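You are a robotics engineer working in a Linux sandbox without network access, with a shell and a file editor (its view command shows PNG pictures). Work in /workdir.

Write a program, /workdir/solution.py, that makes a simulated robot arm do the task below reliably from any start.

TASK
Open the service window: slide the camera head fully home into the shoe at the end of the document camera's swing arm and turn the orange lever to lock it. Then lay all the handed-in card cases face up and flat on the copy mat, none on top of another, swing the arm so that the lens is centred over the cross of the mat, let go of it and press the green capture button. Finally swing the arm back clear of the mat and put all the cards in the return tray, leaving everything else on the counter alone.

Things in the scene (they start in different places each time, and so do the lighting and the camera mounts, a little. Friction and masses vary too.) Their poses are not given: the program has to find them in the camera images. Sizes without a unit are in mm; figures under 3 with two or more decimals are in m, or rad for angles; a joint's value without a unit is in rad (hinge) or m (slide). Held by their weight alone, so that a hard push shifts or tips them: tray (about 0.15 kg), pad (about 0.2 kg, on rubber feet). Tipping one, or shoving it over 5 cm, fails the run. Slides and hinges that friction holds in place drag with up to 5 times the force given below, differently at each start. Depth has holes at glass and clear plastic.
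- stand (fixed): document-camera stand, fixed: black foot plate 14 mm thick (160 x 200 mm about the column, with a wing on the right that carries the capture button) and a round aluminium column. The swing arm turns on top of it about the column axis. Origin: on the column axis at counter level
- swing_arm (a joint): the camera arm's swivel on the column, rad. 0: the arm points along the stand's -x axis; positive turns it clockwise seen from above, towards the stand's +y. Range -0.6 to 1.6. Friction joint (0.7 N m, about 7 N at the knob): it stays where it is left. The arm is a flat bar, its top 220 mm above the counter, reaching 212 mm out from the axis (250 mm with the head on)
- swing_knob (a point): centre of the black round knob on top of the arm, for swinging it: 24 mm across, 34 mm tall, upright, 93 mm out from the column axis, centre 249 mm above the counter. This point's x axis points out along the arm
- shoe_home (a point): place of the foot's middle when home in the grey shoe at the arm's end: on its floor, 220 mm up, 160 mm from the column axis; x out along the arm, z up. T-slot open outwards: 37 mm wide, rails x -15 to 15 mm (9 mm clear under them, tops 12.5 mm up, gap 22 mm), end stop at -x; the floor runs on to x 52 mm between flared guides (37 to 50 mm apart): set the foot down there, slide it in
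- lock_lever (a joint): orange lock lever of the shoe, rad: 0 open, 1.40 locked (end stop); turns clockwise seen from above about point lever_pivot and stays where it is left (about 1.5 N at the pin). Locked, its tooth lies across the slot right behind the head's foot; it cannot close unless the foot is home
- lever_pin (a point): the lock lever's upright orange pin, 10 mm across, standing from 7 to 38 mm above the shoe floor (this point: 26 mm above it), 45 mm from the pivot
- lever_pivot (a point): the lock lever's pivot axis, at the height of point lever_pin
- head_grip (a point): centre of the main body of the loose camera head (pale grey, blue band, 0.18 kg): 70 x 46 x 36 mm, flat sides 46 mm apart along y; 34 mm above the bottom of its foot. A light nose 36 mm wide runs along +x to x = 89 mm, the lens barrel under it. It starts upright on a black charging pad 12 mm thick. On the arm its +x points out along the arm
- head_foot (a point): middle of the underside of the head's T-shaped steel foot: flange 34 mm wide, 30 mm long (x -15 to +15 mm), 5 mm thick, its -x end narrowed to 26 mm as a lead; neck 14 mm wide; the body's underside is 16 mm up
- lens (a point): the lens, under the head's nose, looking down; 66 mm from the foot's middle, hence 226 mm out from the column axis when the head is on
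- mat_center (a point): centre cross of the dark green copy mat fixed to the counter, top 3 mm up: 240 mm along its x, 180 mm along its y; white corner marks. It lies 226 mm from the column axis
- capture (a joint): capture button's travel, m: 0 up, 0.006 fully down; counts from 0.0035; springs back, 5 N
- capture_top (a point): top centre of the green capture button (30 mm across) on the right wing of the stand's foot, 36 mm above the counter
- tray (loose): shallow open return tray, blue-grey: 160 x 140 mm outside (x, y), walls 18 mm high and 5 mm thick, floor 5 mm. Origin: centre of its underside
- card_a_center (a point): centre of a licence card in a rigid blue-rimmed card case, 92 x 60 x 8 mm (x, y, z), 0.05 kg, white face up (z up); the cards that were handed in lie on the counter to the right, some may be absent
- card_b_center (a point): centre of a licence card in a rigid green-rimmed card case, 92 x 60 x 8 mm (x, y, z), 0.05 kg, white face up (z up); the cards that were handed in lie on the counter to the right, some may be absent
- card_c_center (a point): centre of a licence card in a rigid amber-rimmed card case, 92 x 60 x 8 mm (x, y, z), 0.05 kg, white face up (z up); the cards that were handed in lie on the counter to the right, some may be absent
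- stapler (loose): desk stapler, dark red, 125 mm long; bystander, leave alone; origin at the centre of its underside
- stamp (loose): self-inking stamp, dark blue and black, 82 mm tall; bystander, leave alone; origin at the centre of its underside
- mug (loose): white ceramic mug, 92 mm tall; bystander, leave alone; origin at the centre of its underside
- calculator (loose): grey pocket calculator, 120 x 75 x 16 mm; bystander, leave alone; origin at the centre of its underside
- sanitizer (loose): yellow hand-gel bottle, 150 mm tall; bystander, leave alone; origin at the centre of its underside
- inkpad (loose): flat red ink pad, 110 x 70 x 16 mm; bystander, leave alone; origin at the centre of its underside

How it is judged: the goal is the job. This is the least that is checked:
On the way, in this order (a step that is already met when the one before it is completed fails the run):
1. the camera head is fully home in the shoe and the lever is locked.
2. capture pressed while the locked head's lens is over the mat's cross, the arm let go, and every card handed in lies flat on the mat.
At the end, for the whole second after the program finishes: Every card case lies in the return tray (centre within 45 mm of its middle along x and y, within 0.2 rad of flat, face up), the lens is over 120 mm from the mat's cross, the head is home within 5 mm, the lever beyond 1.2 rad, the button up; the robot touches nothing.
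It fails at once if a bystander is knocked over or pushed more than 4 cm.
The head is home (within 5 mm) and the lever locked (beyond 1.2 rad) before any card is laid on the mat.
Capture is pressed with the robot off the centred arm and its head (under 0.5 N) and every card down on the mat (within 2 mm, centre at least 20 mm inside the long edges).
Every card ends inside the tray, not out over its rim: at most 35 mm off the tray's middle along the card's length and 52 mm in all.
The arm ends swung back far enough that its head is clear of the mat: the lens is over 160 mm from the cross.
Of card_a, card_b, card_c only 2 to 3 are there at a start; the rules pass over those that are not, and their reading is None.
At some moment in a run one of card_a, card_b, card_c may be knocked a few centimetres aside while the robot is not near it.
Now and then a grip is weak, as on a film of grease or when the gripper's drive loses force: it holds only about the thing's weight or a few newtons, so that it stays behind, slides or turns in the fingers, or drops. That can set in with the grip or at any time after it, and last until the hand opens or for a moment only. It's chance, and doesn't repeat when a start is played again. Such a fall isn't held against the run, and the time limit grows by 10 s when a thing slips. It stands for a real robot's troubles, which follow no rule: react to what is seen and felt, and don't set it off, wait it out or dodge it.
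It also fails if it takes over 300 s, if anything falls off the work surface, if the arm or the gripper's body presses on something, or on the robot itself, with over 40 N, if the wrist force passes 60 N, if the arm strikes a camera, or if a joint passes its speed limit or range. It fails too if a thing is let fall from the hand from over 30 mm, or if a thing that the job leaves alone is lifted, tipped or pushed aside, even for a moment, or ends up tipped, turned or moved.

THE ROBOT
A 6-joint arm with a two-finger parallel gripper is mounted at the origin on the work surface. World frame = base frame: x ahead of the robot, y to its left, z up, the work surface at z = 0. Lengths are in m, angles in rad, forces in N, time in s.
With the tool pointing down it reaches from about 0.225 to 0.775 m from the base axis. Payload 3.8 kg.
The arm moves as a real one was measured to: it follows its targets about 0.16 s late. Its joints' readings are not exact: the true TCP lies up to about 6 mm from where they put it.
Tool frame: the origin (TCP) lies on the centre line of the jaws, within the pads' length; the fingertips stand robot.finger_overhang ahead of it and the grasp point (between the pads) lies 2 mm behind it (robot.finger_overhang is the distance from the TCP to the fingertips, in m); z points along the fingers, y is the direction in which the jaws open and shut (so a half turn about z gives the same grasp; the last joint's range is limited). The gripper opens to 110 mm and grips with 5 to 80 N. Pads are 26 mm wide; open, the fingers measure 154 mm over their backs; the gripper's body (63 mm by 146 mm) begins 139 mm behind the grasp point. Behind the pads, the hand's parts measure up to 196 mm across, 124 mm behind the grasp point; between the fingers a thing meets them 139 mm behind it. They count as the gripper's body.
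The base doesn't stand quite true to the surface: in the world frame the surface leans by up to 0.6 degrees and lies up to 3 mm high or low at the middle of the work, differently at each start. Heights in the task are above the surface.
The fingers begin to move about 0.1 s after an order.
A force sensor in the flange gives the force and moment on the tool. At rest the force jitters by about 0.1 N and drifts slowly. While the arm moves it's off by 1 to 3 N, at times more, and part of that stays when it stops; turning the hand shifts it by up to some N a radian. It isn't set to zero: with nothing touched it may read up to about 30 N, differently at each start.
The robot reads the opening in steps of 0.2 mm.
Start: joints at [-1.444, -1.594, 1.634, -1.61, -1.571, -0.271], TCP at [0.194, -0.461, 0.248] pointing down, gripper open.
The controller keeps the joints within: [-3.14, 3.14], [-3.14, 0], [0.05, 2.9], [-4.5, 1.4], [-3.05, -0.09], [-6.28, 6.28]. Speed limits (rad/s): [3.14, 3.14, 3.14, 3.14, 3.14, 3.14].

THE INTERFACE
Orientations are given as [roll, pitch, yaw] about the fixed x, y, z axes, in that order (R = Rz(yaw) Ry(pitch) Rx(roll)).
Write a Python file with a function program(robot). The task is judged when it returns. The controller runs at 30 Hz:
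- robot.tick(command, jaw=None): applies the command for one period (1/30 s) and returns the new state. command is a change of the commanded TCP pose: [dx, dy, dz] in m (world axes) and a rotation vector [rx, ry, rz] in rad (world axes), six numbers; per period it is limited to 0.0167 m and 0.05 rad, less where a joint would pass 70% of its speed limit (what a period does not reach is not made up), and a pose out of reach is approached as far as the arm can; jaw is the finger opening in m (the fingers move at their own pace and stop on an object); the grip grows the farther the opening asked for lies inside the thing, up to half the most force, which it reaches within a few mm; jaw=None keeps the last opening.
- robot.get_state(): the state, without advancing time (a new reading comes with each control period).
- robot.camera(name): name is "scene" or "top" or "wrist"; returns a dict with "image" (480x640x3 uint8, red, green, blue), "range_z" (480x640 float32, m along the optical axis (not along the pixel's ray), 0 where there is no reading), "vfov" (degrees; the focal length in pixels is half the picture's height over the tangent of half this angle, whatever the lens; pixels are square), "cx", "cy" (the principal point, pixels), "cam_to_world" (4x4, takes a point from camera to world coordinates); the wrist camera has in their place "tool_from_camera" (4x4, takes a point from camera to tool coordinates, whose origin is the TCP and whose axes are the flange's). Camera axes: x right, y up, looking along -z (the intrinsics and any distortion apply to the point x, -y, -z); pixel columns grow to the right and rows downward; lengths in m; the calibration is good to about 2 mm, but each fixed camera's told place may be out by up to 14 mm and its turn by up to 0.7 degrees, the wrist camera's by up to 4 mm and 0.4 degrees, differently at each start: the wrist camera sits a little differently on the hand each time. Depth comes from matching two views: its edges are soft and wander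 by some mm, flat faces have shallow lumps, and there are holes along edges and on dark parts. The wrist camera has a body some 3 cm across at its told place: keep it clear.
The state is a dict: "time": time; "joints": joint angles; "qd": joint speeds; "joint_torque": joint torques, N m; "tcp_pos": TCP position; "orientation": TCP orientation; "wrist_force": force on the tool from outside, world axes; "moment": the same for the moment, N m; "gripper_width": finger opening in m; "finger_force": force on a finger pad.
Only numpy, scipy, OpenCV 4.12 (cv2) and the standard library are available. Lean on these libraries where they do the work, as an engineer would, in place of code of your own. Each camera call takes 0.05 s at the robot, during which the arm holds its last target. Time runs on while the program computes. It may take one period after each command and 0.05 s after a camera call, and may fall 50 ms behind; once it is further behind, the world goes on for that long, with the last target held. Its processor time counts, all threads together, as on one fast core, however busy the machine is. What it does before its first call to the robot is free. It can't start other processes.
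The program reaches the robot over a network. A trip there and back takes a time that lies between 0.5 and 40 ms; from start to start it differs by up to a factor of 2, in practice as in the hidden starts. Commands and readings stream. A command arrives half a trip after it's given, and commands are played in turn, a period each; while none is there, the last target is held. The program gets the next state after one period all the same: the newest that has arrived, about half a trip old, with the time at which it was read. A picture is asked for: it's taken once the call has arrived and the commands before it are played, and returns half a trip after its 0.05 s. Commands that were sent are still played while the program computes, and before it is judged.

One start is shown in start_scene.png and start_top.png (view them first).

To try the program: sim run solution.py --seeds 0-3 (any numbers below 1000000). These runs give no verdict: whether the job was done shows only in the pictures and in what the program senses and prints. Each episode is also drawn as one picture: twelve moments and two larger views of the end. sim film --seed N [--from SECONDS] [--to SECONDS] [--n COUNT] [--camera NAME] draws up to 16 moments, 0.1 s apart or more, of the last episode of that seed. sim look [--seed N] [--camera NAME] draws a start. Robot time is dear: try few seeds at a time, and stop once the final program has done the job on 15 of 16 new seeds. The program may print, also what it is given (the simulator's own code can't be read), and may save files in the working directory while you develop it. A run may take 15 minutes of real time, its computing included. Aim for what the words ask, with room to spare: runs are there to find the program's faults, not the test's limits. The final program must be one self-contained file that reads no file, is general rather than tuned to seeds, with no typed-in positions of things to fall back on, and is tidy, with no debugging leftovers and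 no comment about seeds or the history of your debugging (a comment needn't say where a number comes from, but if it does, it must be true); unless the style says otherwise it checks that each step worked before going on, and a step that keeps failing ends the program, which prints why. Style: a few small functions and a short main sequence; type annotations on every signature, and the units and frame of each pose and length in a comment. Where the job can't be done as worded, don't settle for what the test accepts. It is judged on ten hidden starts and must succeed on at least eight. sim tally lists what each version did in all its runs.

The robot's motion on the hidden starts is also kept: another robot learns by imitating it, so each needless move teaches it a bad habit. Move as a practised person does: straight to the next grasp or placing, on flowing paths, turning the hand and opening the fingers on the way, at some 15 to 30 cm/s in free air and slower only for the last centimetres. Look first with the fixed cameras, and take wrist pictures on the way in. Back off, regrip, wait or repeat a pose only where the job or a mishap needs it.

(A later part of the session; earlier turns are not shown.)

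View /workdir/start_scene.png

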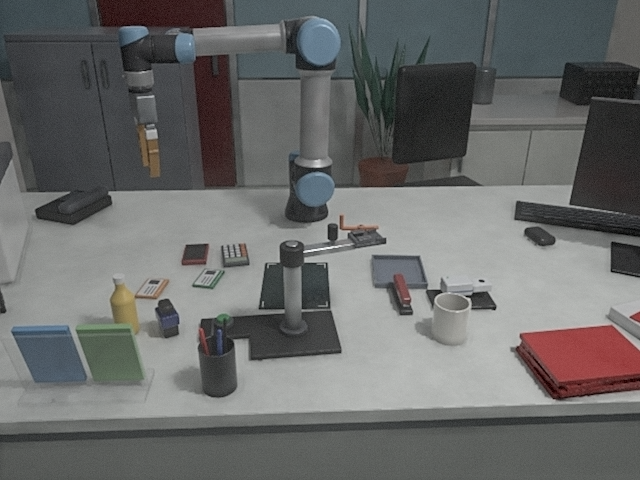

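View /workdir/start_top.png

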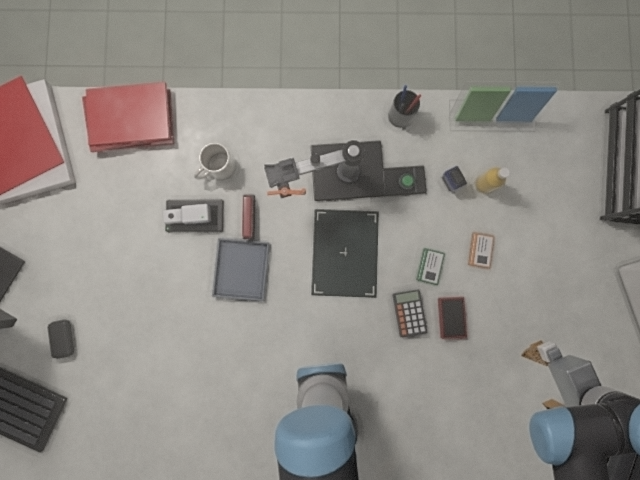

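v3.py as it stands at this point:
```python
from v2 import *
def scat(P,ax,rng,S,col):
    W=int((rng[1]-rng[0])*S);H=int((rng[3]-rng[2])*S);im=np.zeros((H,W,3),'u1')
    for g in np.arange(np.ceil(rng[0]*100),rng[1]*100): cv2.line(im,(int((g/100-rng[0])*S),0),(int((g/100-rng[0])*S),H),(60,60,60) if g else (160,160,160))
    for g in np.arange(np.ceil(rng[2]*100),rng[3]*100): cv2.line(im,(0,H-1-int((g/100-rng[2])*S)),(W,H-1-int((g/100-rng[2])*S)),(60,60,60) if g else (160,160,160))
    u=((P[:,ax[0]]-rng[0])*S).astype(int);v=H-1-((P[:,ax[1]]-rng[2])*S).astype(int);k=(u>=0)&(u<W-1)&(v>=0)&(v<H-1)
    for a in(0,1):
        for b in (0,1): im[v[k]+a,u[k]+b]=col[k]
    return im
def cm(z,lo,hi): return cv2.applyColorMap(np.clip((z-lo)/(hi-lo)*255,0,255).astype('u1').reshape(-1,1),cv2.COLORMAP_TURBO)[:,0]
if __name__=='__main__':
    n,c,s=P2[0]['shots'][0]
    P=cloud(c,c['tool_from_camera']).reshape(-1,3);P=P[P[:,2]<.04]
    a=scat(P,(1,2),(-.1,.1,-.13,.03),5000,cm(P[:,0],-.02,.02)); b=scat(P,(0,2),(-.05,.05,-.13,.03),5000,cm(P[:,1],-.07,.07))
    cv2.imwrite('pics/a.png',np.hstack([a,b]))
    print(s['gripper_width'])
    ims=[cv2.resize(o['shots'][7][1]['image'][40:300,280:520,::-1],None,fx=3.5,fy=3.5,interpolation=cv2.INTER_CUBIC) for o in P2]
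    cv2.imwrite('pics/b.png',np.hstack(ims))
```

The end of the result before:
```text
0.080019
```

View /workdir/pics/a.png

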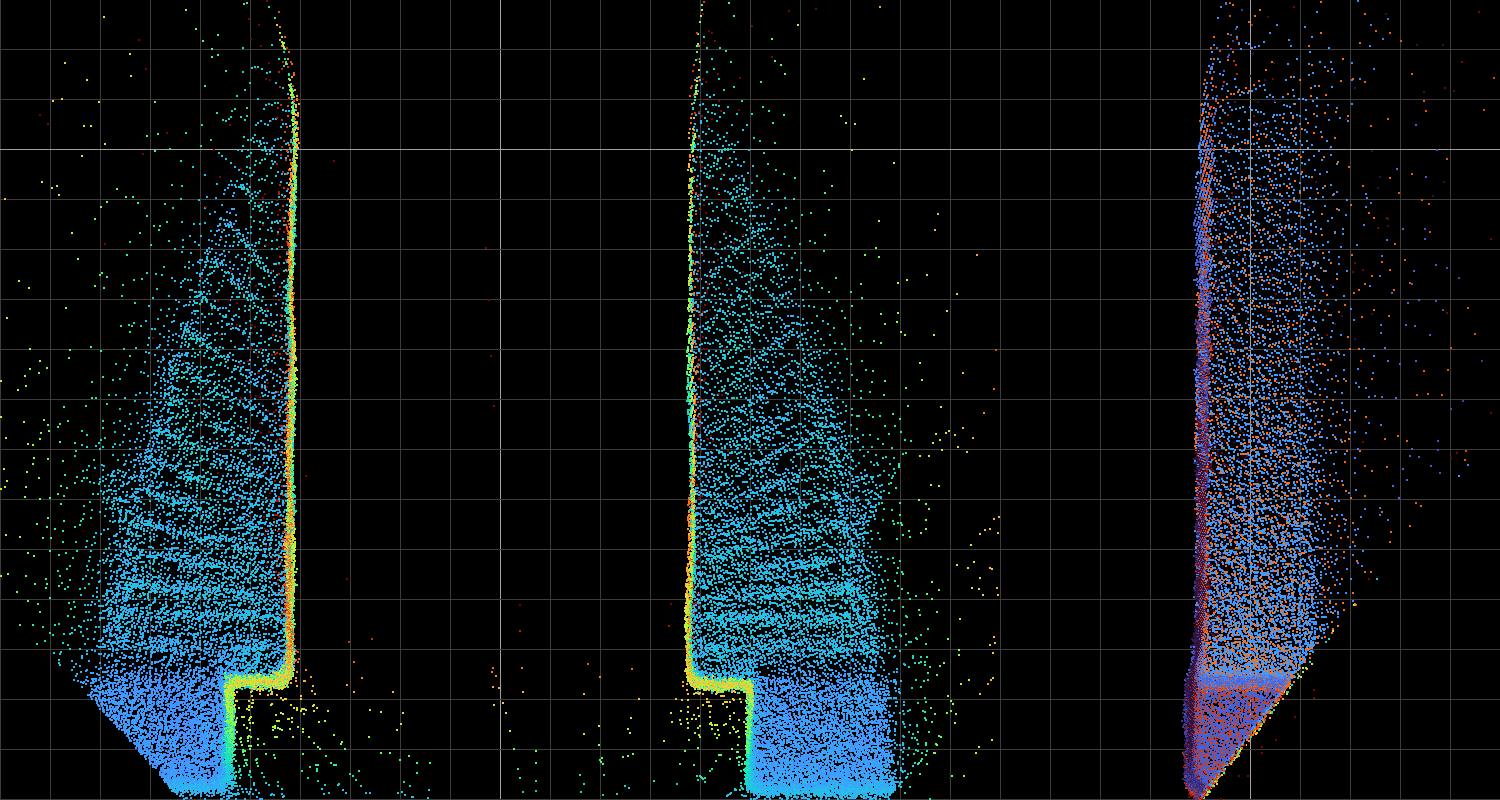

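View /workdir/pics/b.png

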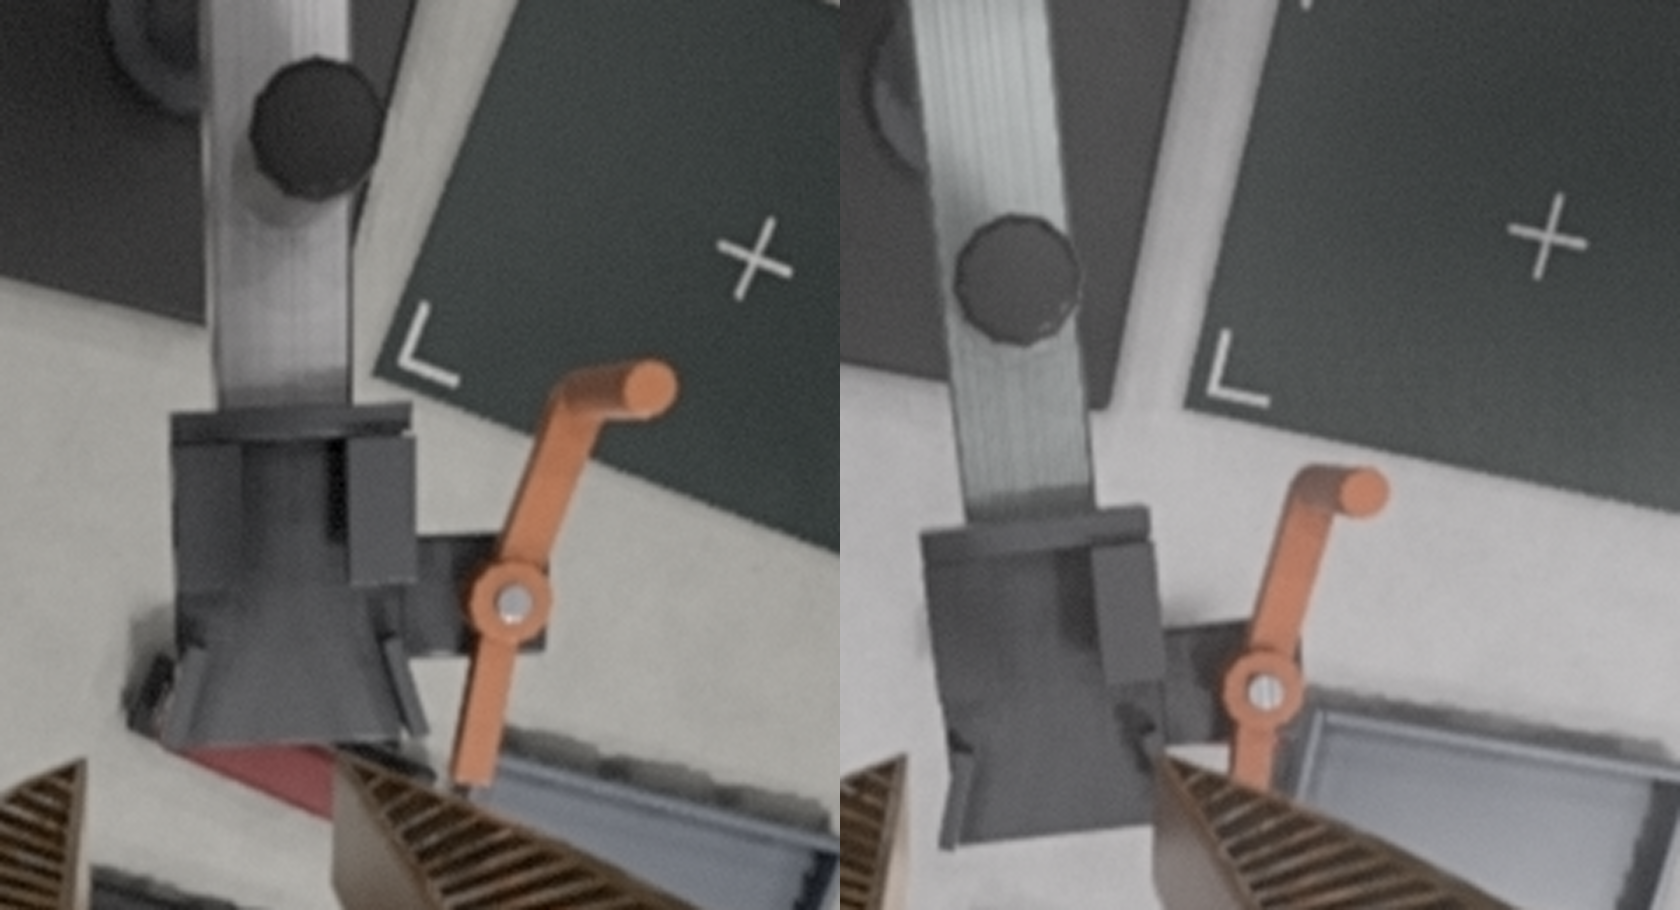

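```bash
cd /workdir; cat > v4.py <<'E'
from v3 import *
def feat(c,w):
    P=cloud(c,c['tool_from_camera'])[240:].reshape(-1,3);P=P[P[:,2]<.0]
    x,y,z=P.T; out=[]
    for sg in(-1,1):
        k=(abs(sg*y-w/2)<.006)&(x>-.004)&(x<.008)&(z>-.095)&(z<-.015)
        for _ in range(3):
            co=np.polyfit(z[k],y[k],1); k&=abs(y-np.polyval(co,z))<.001*(3-_)
        out+= [co[0]*1e3,co[1]*1e3-sg*w/2*1e3]
    k=(abs(y)-w/2>.004)&(abs(y)-w/2<.02)&(x<0)&(z>-.1)&(z<-.03)
    for _ in range(3):
        co=np.polyfit(z[k],x[k],1); k&=abs(x-np.polyval(co,z))<.0015*(3-_)
    out+=[co[0]*1e3,co[1]*1e3,np.median(x[k])*1e3]
    k=(abs(y)-w/2>.004)&(abs(y)-w/2<.009)&(x>-.005)&(x<.005)&(z>-.115)&(z<-.098)
    out.append(np.median(z[k])*1e3)
    return np.round(out,2)
np.set_printoptions(suppress=True,linewidth=200)
for d in D: print(feat(d['wrist'],d['state']['gripper_width']))
for o in P2:
    print()
    for n,c,s in o['shots']:
        if s['gripper_width']>.04: print(n,feat(c,s['gripper_width']))
    n,c,s=o['shots'][-1]
    P=cloud(c,c['tool_from_camera']).reshape(-1,3);k=(abs(P[:,1])<.06)&(abs(P[:,0]+.04)<.02)&(abs(P[:,2]-.017)<.004)
    A=np.c_[P[k,:2],np.ones(k.sum())];print('table in tool frame at touch',np.linalg.lstsq(A,P[k,2],rcond=None)[0]*1e3)
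ims=[]
for o in P2:
  for i in (6,7,8,9):
    n,c,s=o['shots'][i]
    P=cloud(c,Tof(s)@c['tool_from_camera']).reshape(-1,3);Pt=cloud(c,c['tool_from_camera']).reshape(-1,3)
    k=(P[:,2]>.21)&(Pt[:,2]>.018);col=c['image'].reshape(-1,3)[k,::-1];P=P[k]
    kn=P[(P[:,2]>.262)&(P[:,2]<.275)]; print(n,'knob',kn.mean(0)*1e3,len(kn),'floor',np.median(P[abs(P[:,2]-.223)<.004,2]))
    if i<8:
        kn=kn.mean(0); bar=P[(abs(P[:,2]-.223)<.005)&(np.linalg.norm(P[:,:2]-kn[:2],axis=1)<.045)]
        a=np.linalg.svd(bar[:,:2]-bar[:,:2].mean(0),full_matrices=False)[2][0];a*=np.sign(a[1]);print(np.arctan2(a[1],a[0]))
        Q=np.c_[(P[:,:2]-kn[:2])@a+.093,(P[:,:2]-kn[:2])@[-a[1],a[0]],P[:,2]-kn[2]+.046]
        ims.append(np.hstack([scat(Q,(0,1),(.0,.23,-.04,.08),4000,cm(Q[:,2],-.005,.02)),scat(Q,(0,1),(.0,.23,-.04,.08),4000,col)]))
cv2.imwrite('pics/a.png',np.vstack(ims))
E
python3 v4.py
```

View /workdir/pics/a.png

```text
[   0.69    2.53    4.28    2.14    8.19  -10.08  -10.7  -106.65]
[   1.26   -0.66    1.82   -1.33   11.27   -8.45   -9.3  -105.4 ]
[  -2.49   -0.9    -2.95   -1.15   13.51  -11.19  -12.23 -107.53]
[   1.96   -1.81   -0.71   -1.79   12.32   -8.82   -9.77 -106.52]
[   2.9     0.1     9.36   -0.53   11.79  -12.69  -13.57 -103.5 ]
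[   2.37   -1.47    9.36   -1.07    9.25  -11.14  -11.83 -108.71]
[  -0.04   -1.     -6.83   -2.29    7.41  -14.79  -15.34 -104.97]
[  -4.08    0.29    3.35    0.72   15.03  -10.81  -11.92 -106.78]

card15 [   6.54   -1.55    2.52   -1.73    7.71   -9.22   -9.81 -106.5 ]
card06 [   9.13   -1.42   -6.45   -2.29    7.78   -9.19   -9.78 -106.51]
mat [   9.     -1.36   -3.17   -2.12    6.76   -9.27   -9.76 -106.5 ]
tray [  10.31   -1.34    2.7    -1.71    5.27   -9.43   -9.84 -106.47]
head18 [   6.03   -1.65    0.79   -1.82    7.35   -9.25   -9.81 -106.49]
head12 [  13.38   -1.11    4.02   -1.62    6.66   -9.31   -9.81 -106.5 ]
shoe33 [   7.33   -1.32    6.99   -1.4     5.12   -9.36   -9.74 -106.49]
shoe29 [   5.91   -1.2     6.51   -1.52    6.85   -9.25   -9.76 -106.54]
table in tool frame at touch [33.98389242 -2.0611278  16.5489783 ]

card15 [   3.6     2.52    7.78    2.25    9.4    -9.95  -10.65 -106.67]
card06 [   3.94    2.5     4.51    2.08   10.43   -9.91  -10.7  -106.65]
mat [   4.02    2.65    8.05    2.38   10.17   -9.88  -10.63 -106.68]
tray [   3.9     2.56    6.22    2.11   10.16   -9.91  -10.67 -106.63]
head18 [   4.99    2.7     5.53    2.17   11.82   -9.76  -10.62 -106.63]
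head12 [   1.58    2.49    3.43    1.97   10.04   -9.88  -10.63 -106.68]
shoe33 [  -3.28    2.21    2.19    1.97   10.79   -9.92  -10.72 -106.62]
shoe29 [  -4.18    1.92    3.74    2.06    9.75   -9.98  -10.72 -106.66]
table in tool frame at touch [-0.8747326  -0.69851347 15.02745594]
shoe33 knob [653.22819409  73.03407516 269.23210873] 819 floor 0.2240387525917078
1.8988901475293014
shoe29 knob [652.54708433  76.55192046 269.2672078 ] 1264 floor 0.22422459548927798
1.9212701525536127
shoe_pi knob [653.45698043  70.90923385 268.47898537] 688 floor 0.22363977993704137
knob_pi knob [655.70328965  70.09061012 269.31749965] 546 floor 0.22428842378604563
shoe33 knob [669.03427721 102.9302317  266.612933  ] 657 floor 0.22145990148484765
1.9658938072305787
shoe29 knob [667.46534418 107.6417893  266.57484635] 999 floor 0.22127253118902185
1.9682822568152973
shoe_pi knob [665.84620784 102.54325173 266.27738113] 565 floor 0.2212834421827301
knob_pi knob [668.00466554 100.61924498 266.73351186] 549 floor 0.22162281906205467
```

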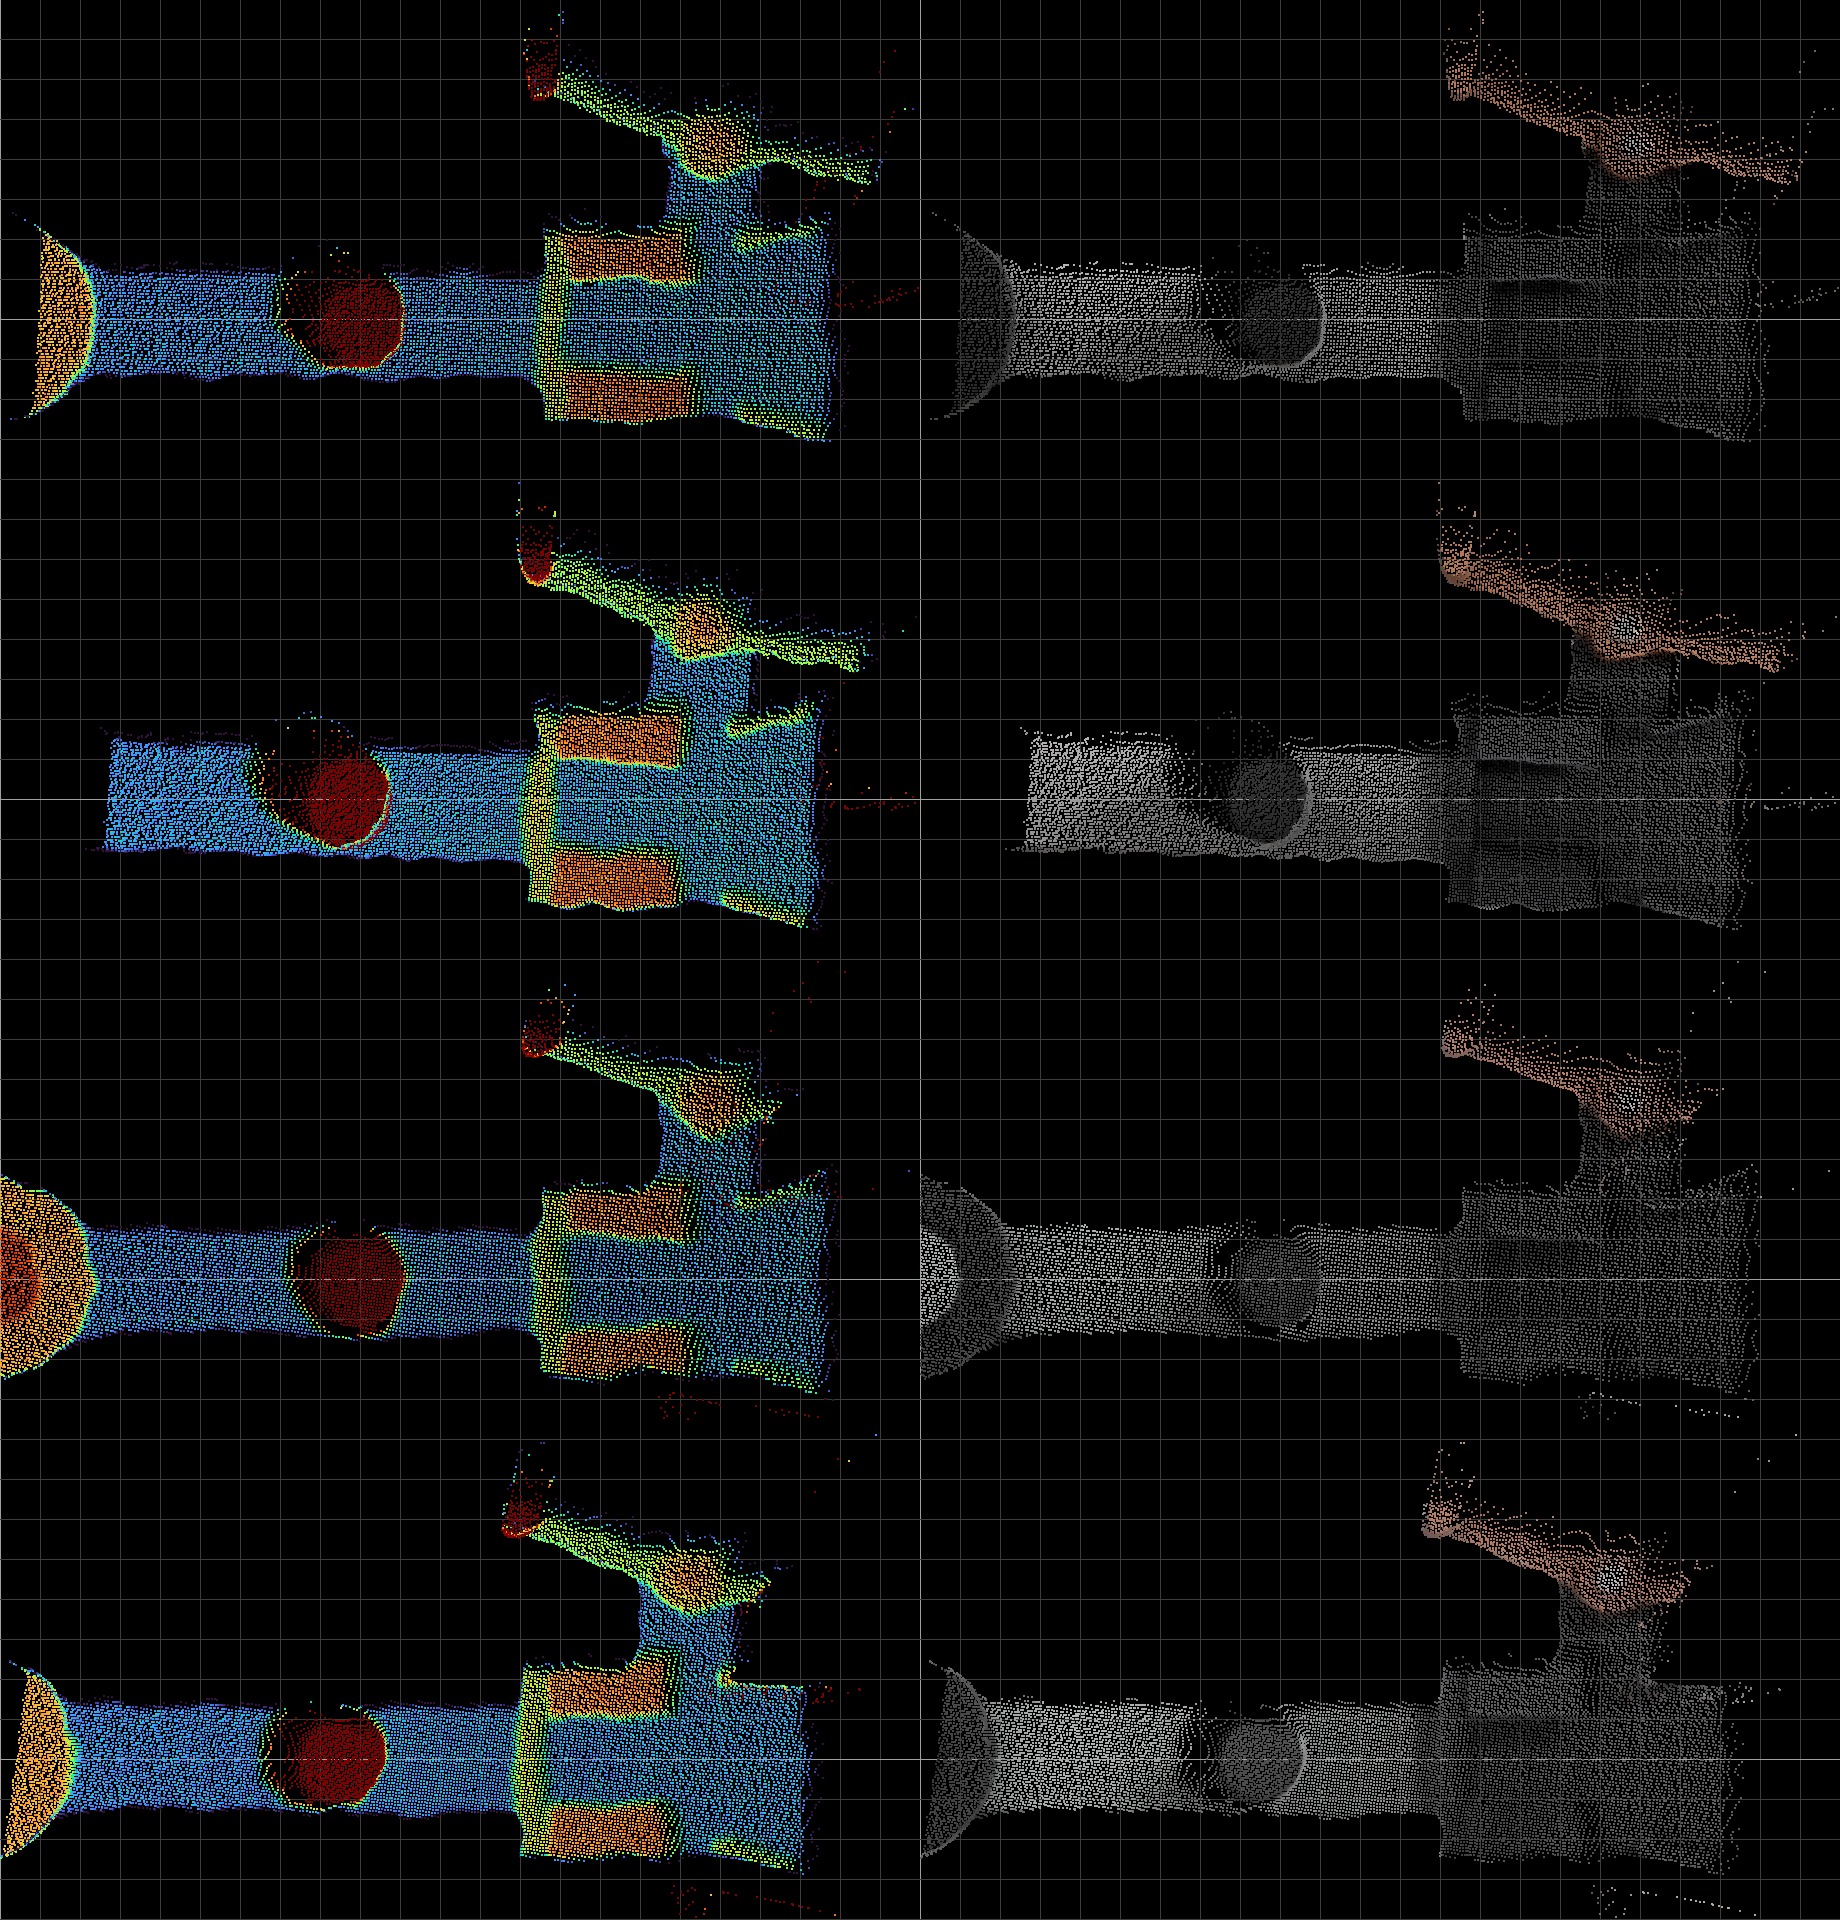

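```bash
cd /workdir; cat > v5.py <<'E'
from v3 import *
np.set_printoptions(suppress=True,precision=3,linewidth=200)
def hsv(im):
    ref=np.median(im[100:400:4,100:540:4].reshape(-1,3),0); return cv2.cvtColor((im/ref).astype('f4'),cv2.COLOR_RGB2HSV),ref
ims=[]
for d in D[:6]:
    h,ref=hsv(d['top']['image']);print(ref)
    ch=h[...,1]*h[...,2]
    a=cv2.cvtColor(np.dstack([h[...,0],np.ones_like(ch),np.clip(ch*4,0,1)]),cv2.COLOR_HSV2BGR)*255
    ims.append(cv2.resize(a[130:350,150:530].astype('u1'),None,fx=2.4,fy=2.4,interpolation=cv2.INTER_NEAREST))
cv2.imwrite('pics/a.png',np.vstack([np.hstack(ims[i:i+2]) for i in range(0,6,2)]))
for o in P2:
    n,c,s=o['shots'][4];P=cloud(c,Tof(s)@c['tool_from_camera']);z=P[...,2].ravel();z=z[(z>.008)&(z<.11)]
    h,e=np.histogram(z,np.arange(.008,.11,.001));print([(int(a*1e3),b) for a,b in zip(e,h.tolist()) if b>250])
ims=[]
for o in P2:
    n,c,s=o['shots'][5];P=cloud(c,Tof(s)@c['tool_from_camera']).reshape(-1,3);k=(P[:,2]>.03)&(P[:,2]<.08);col=c['image'].reshape(-1,3)[k,::-1];P=P[k]
    ims.append(np.hstack([scat(P,(1,0),(.33,.5,.53,.63),5000,cm(P[:,2],.05,.075)),scat(P,(1,0),(.33,.5,.53,.63),5000,col)]))
cv2.imwrite('pics/b.png',np.vstack(ims))
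E
python3 v5.py
```

View /workdir/pics/a.png

View /workdir/pics/b.png

```text
[168. 165. 159.]
[156. 151. 148.]
[166. 162. 154.]
[169. 164. 155.]
[173. 165. 160.]
[161. 157. 152.]
[(8, 21935), (9, 11111), (10, 3593), (11, 1710), (12, 1383), (13, 1020), (14, 899), (15, 913), (16, 1285), (17, 2157), (18, 2767), (19, 2084), (20, 1406), (21, 871), (22, 532), (23, 314), (24, 272), (25, 254), (47, 292), (48, 384), (49, 529), (50, 742), (51, 835), (52, 766), (53, 716), (54, 627), (55, 387), (57, 535), (58, 2062), (59, 3917), (60, 3590), (61, 1852), (62, 533), (68, 269), (69, 796), (70, 1638), (71, 992), (95, 259), (96, 312), (97, 335)]
[(8, 1990), (9, 993), (10, 909), (11, 895), (12, 1180), (13, 2344), (14, 3338), (15, 2482), (16, 1230), (17, 1092), (18, 1143), (19, 834), (20, 355), (42, 264), (43, 294), (44, 339), (45, 495), (46, 658), (47, 726), (48, 773), (49, 869), (50, 2577), (51, 4753), (52, 2396), (53, 399), (55, 406), (56, 723), (57, 546), (64, 313), (65, 909), (66, 1479), (67, 664), (90, 279), (91, 349)]
```

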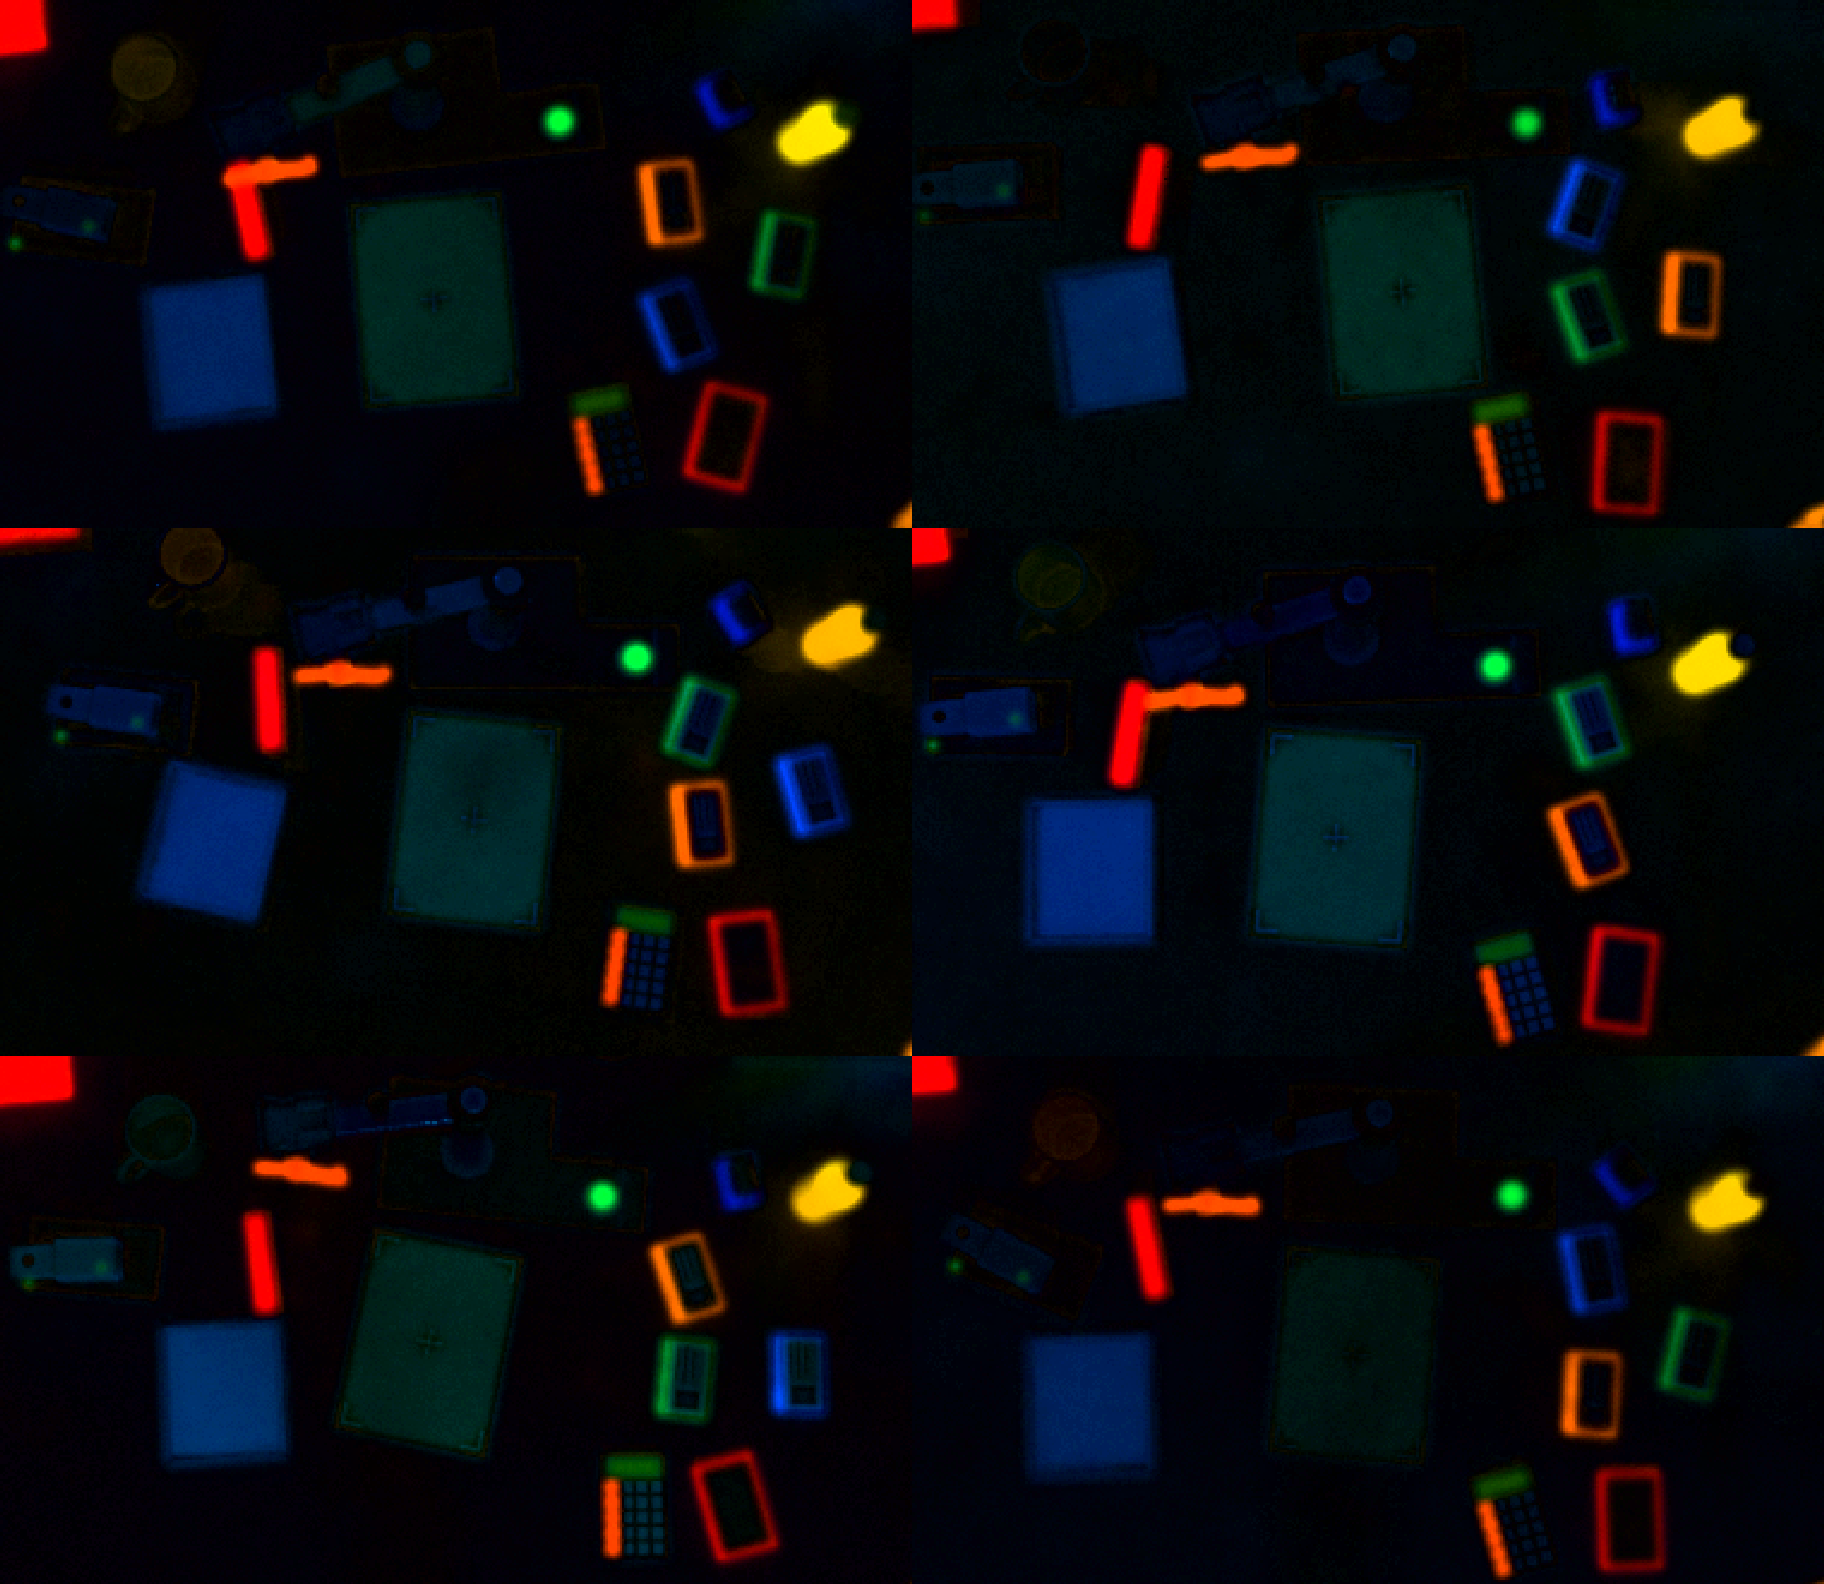

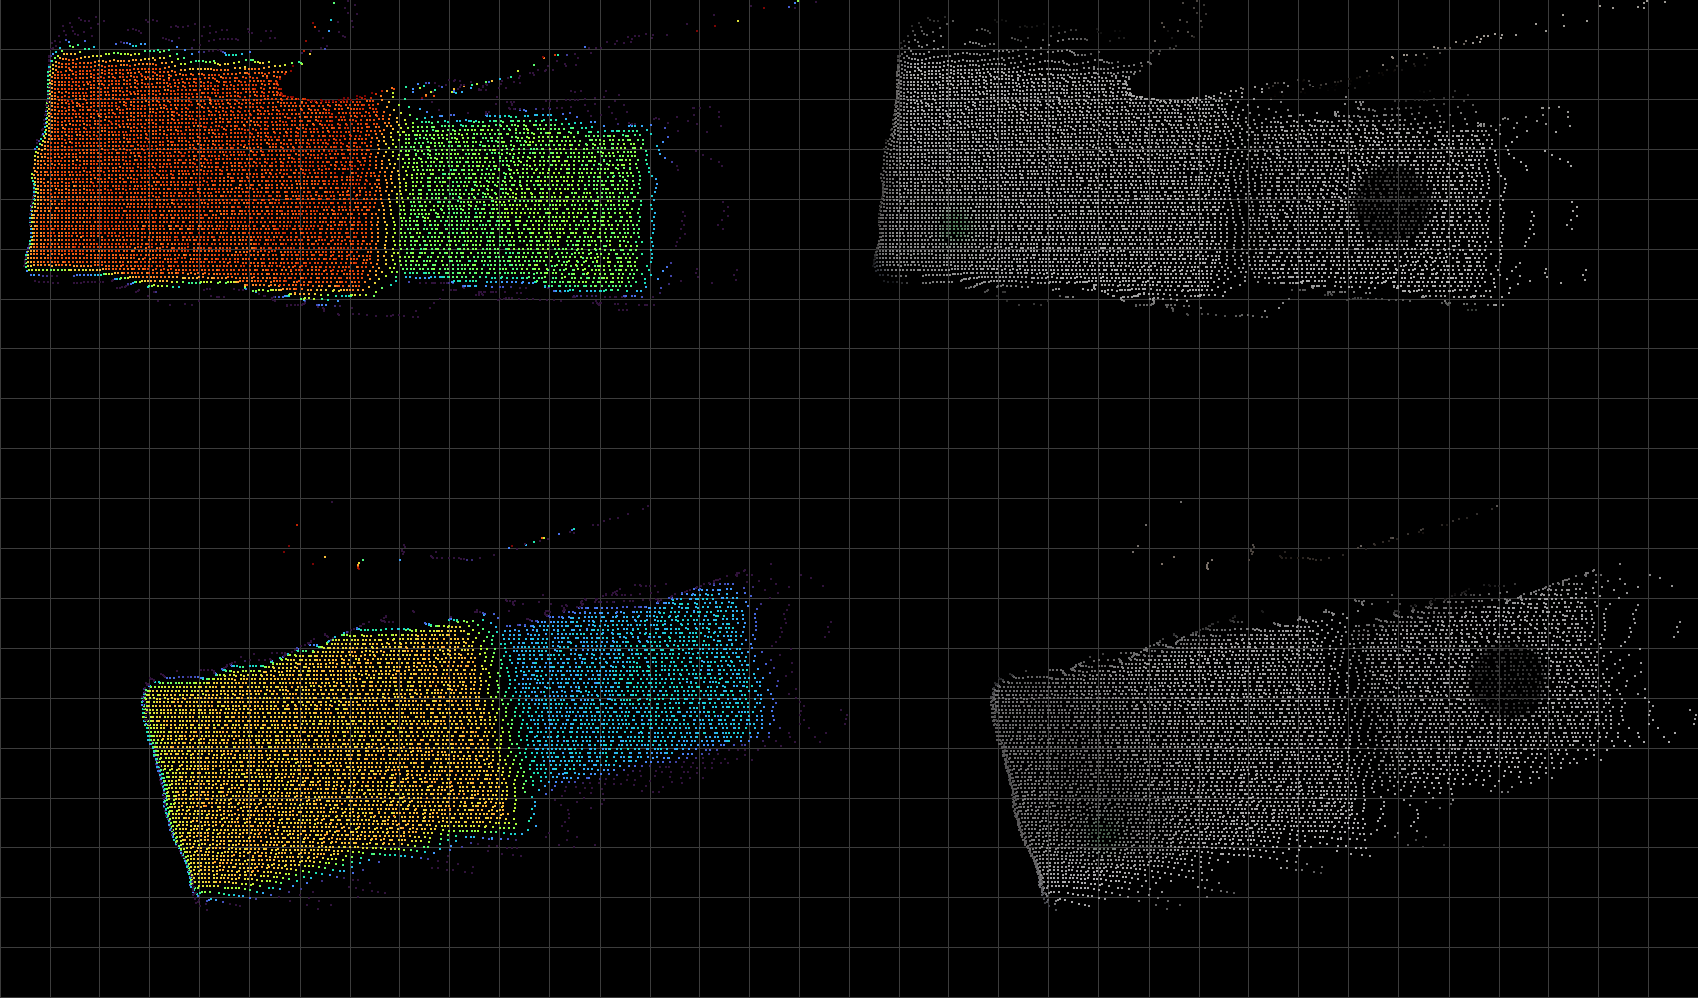

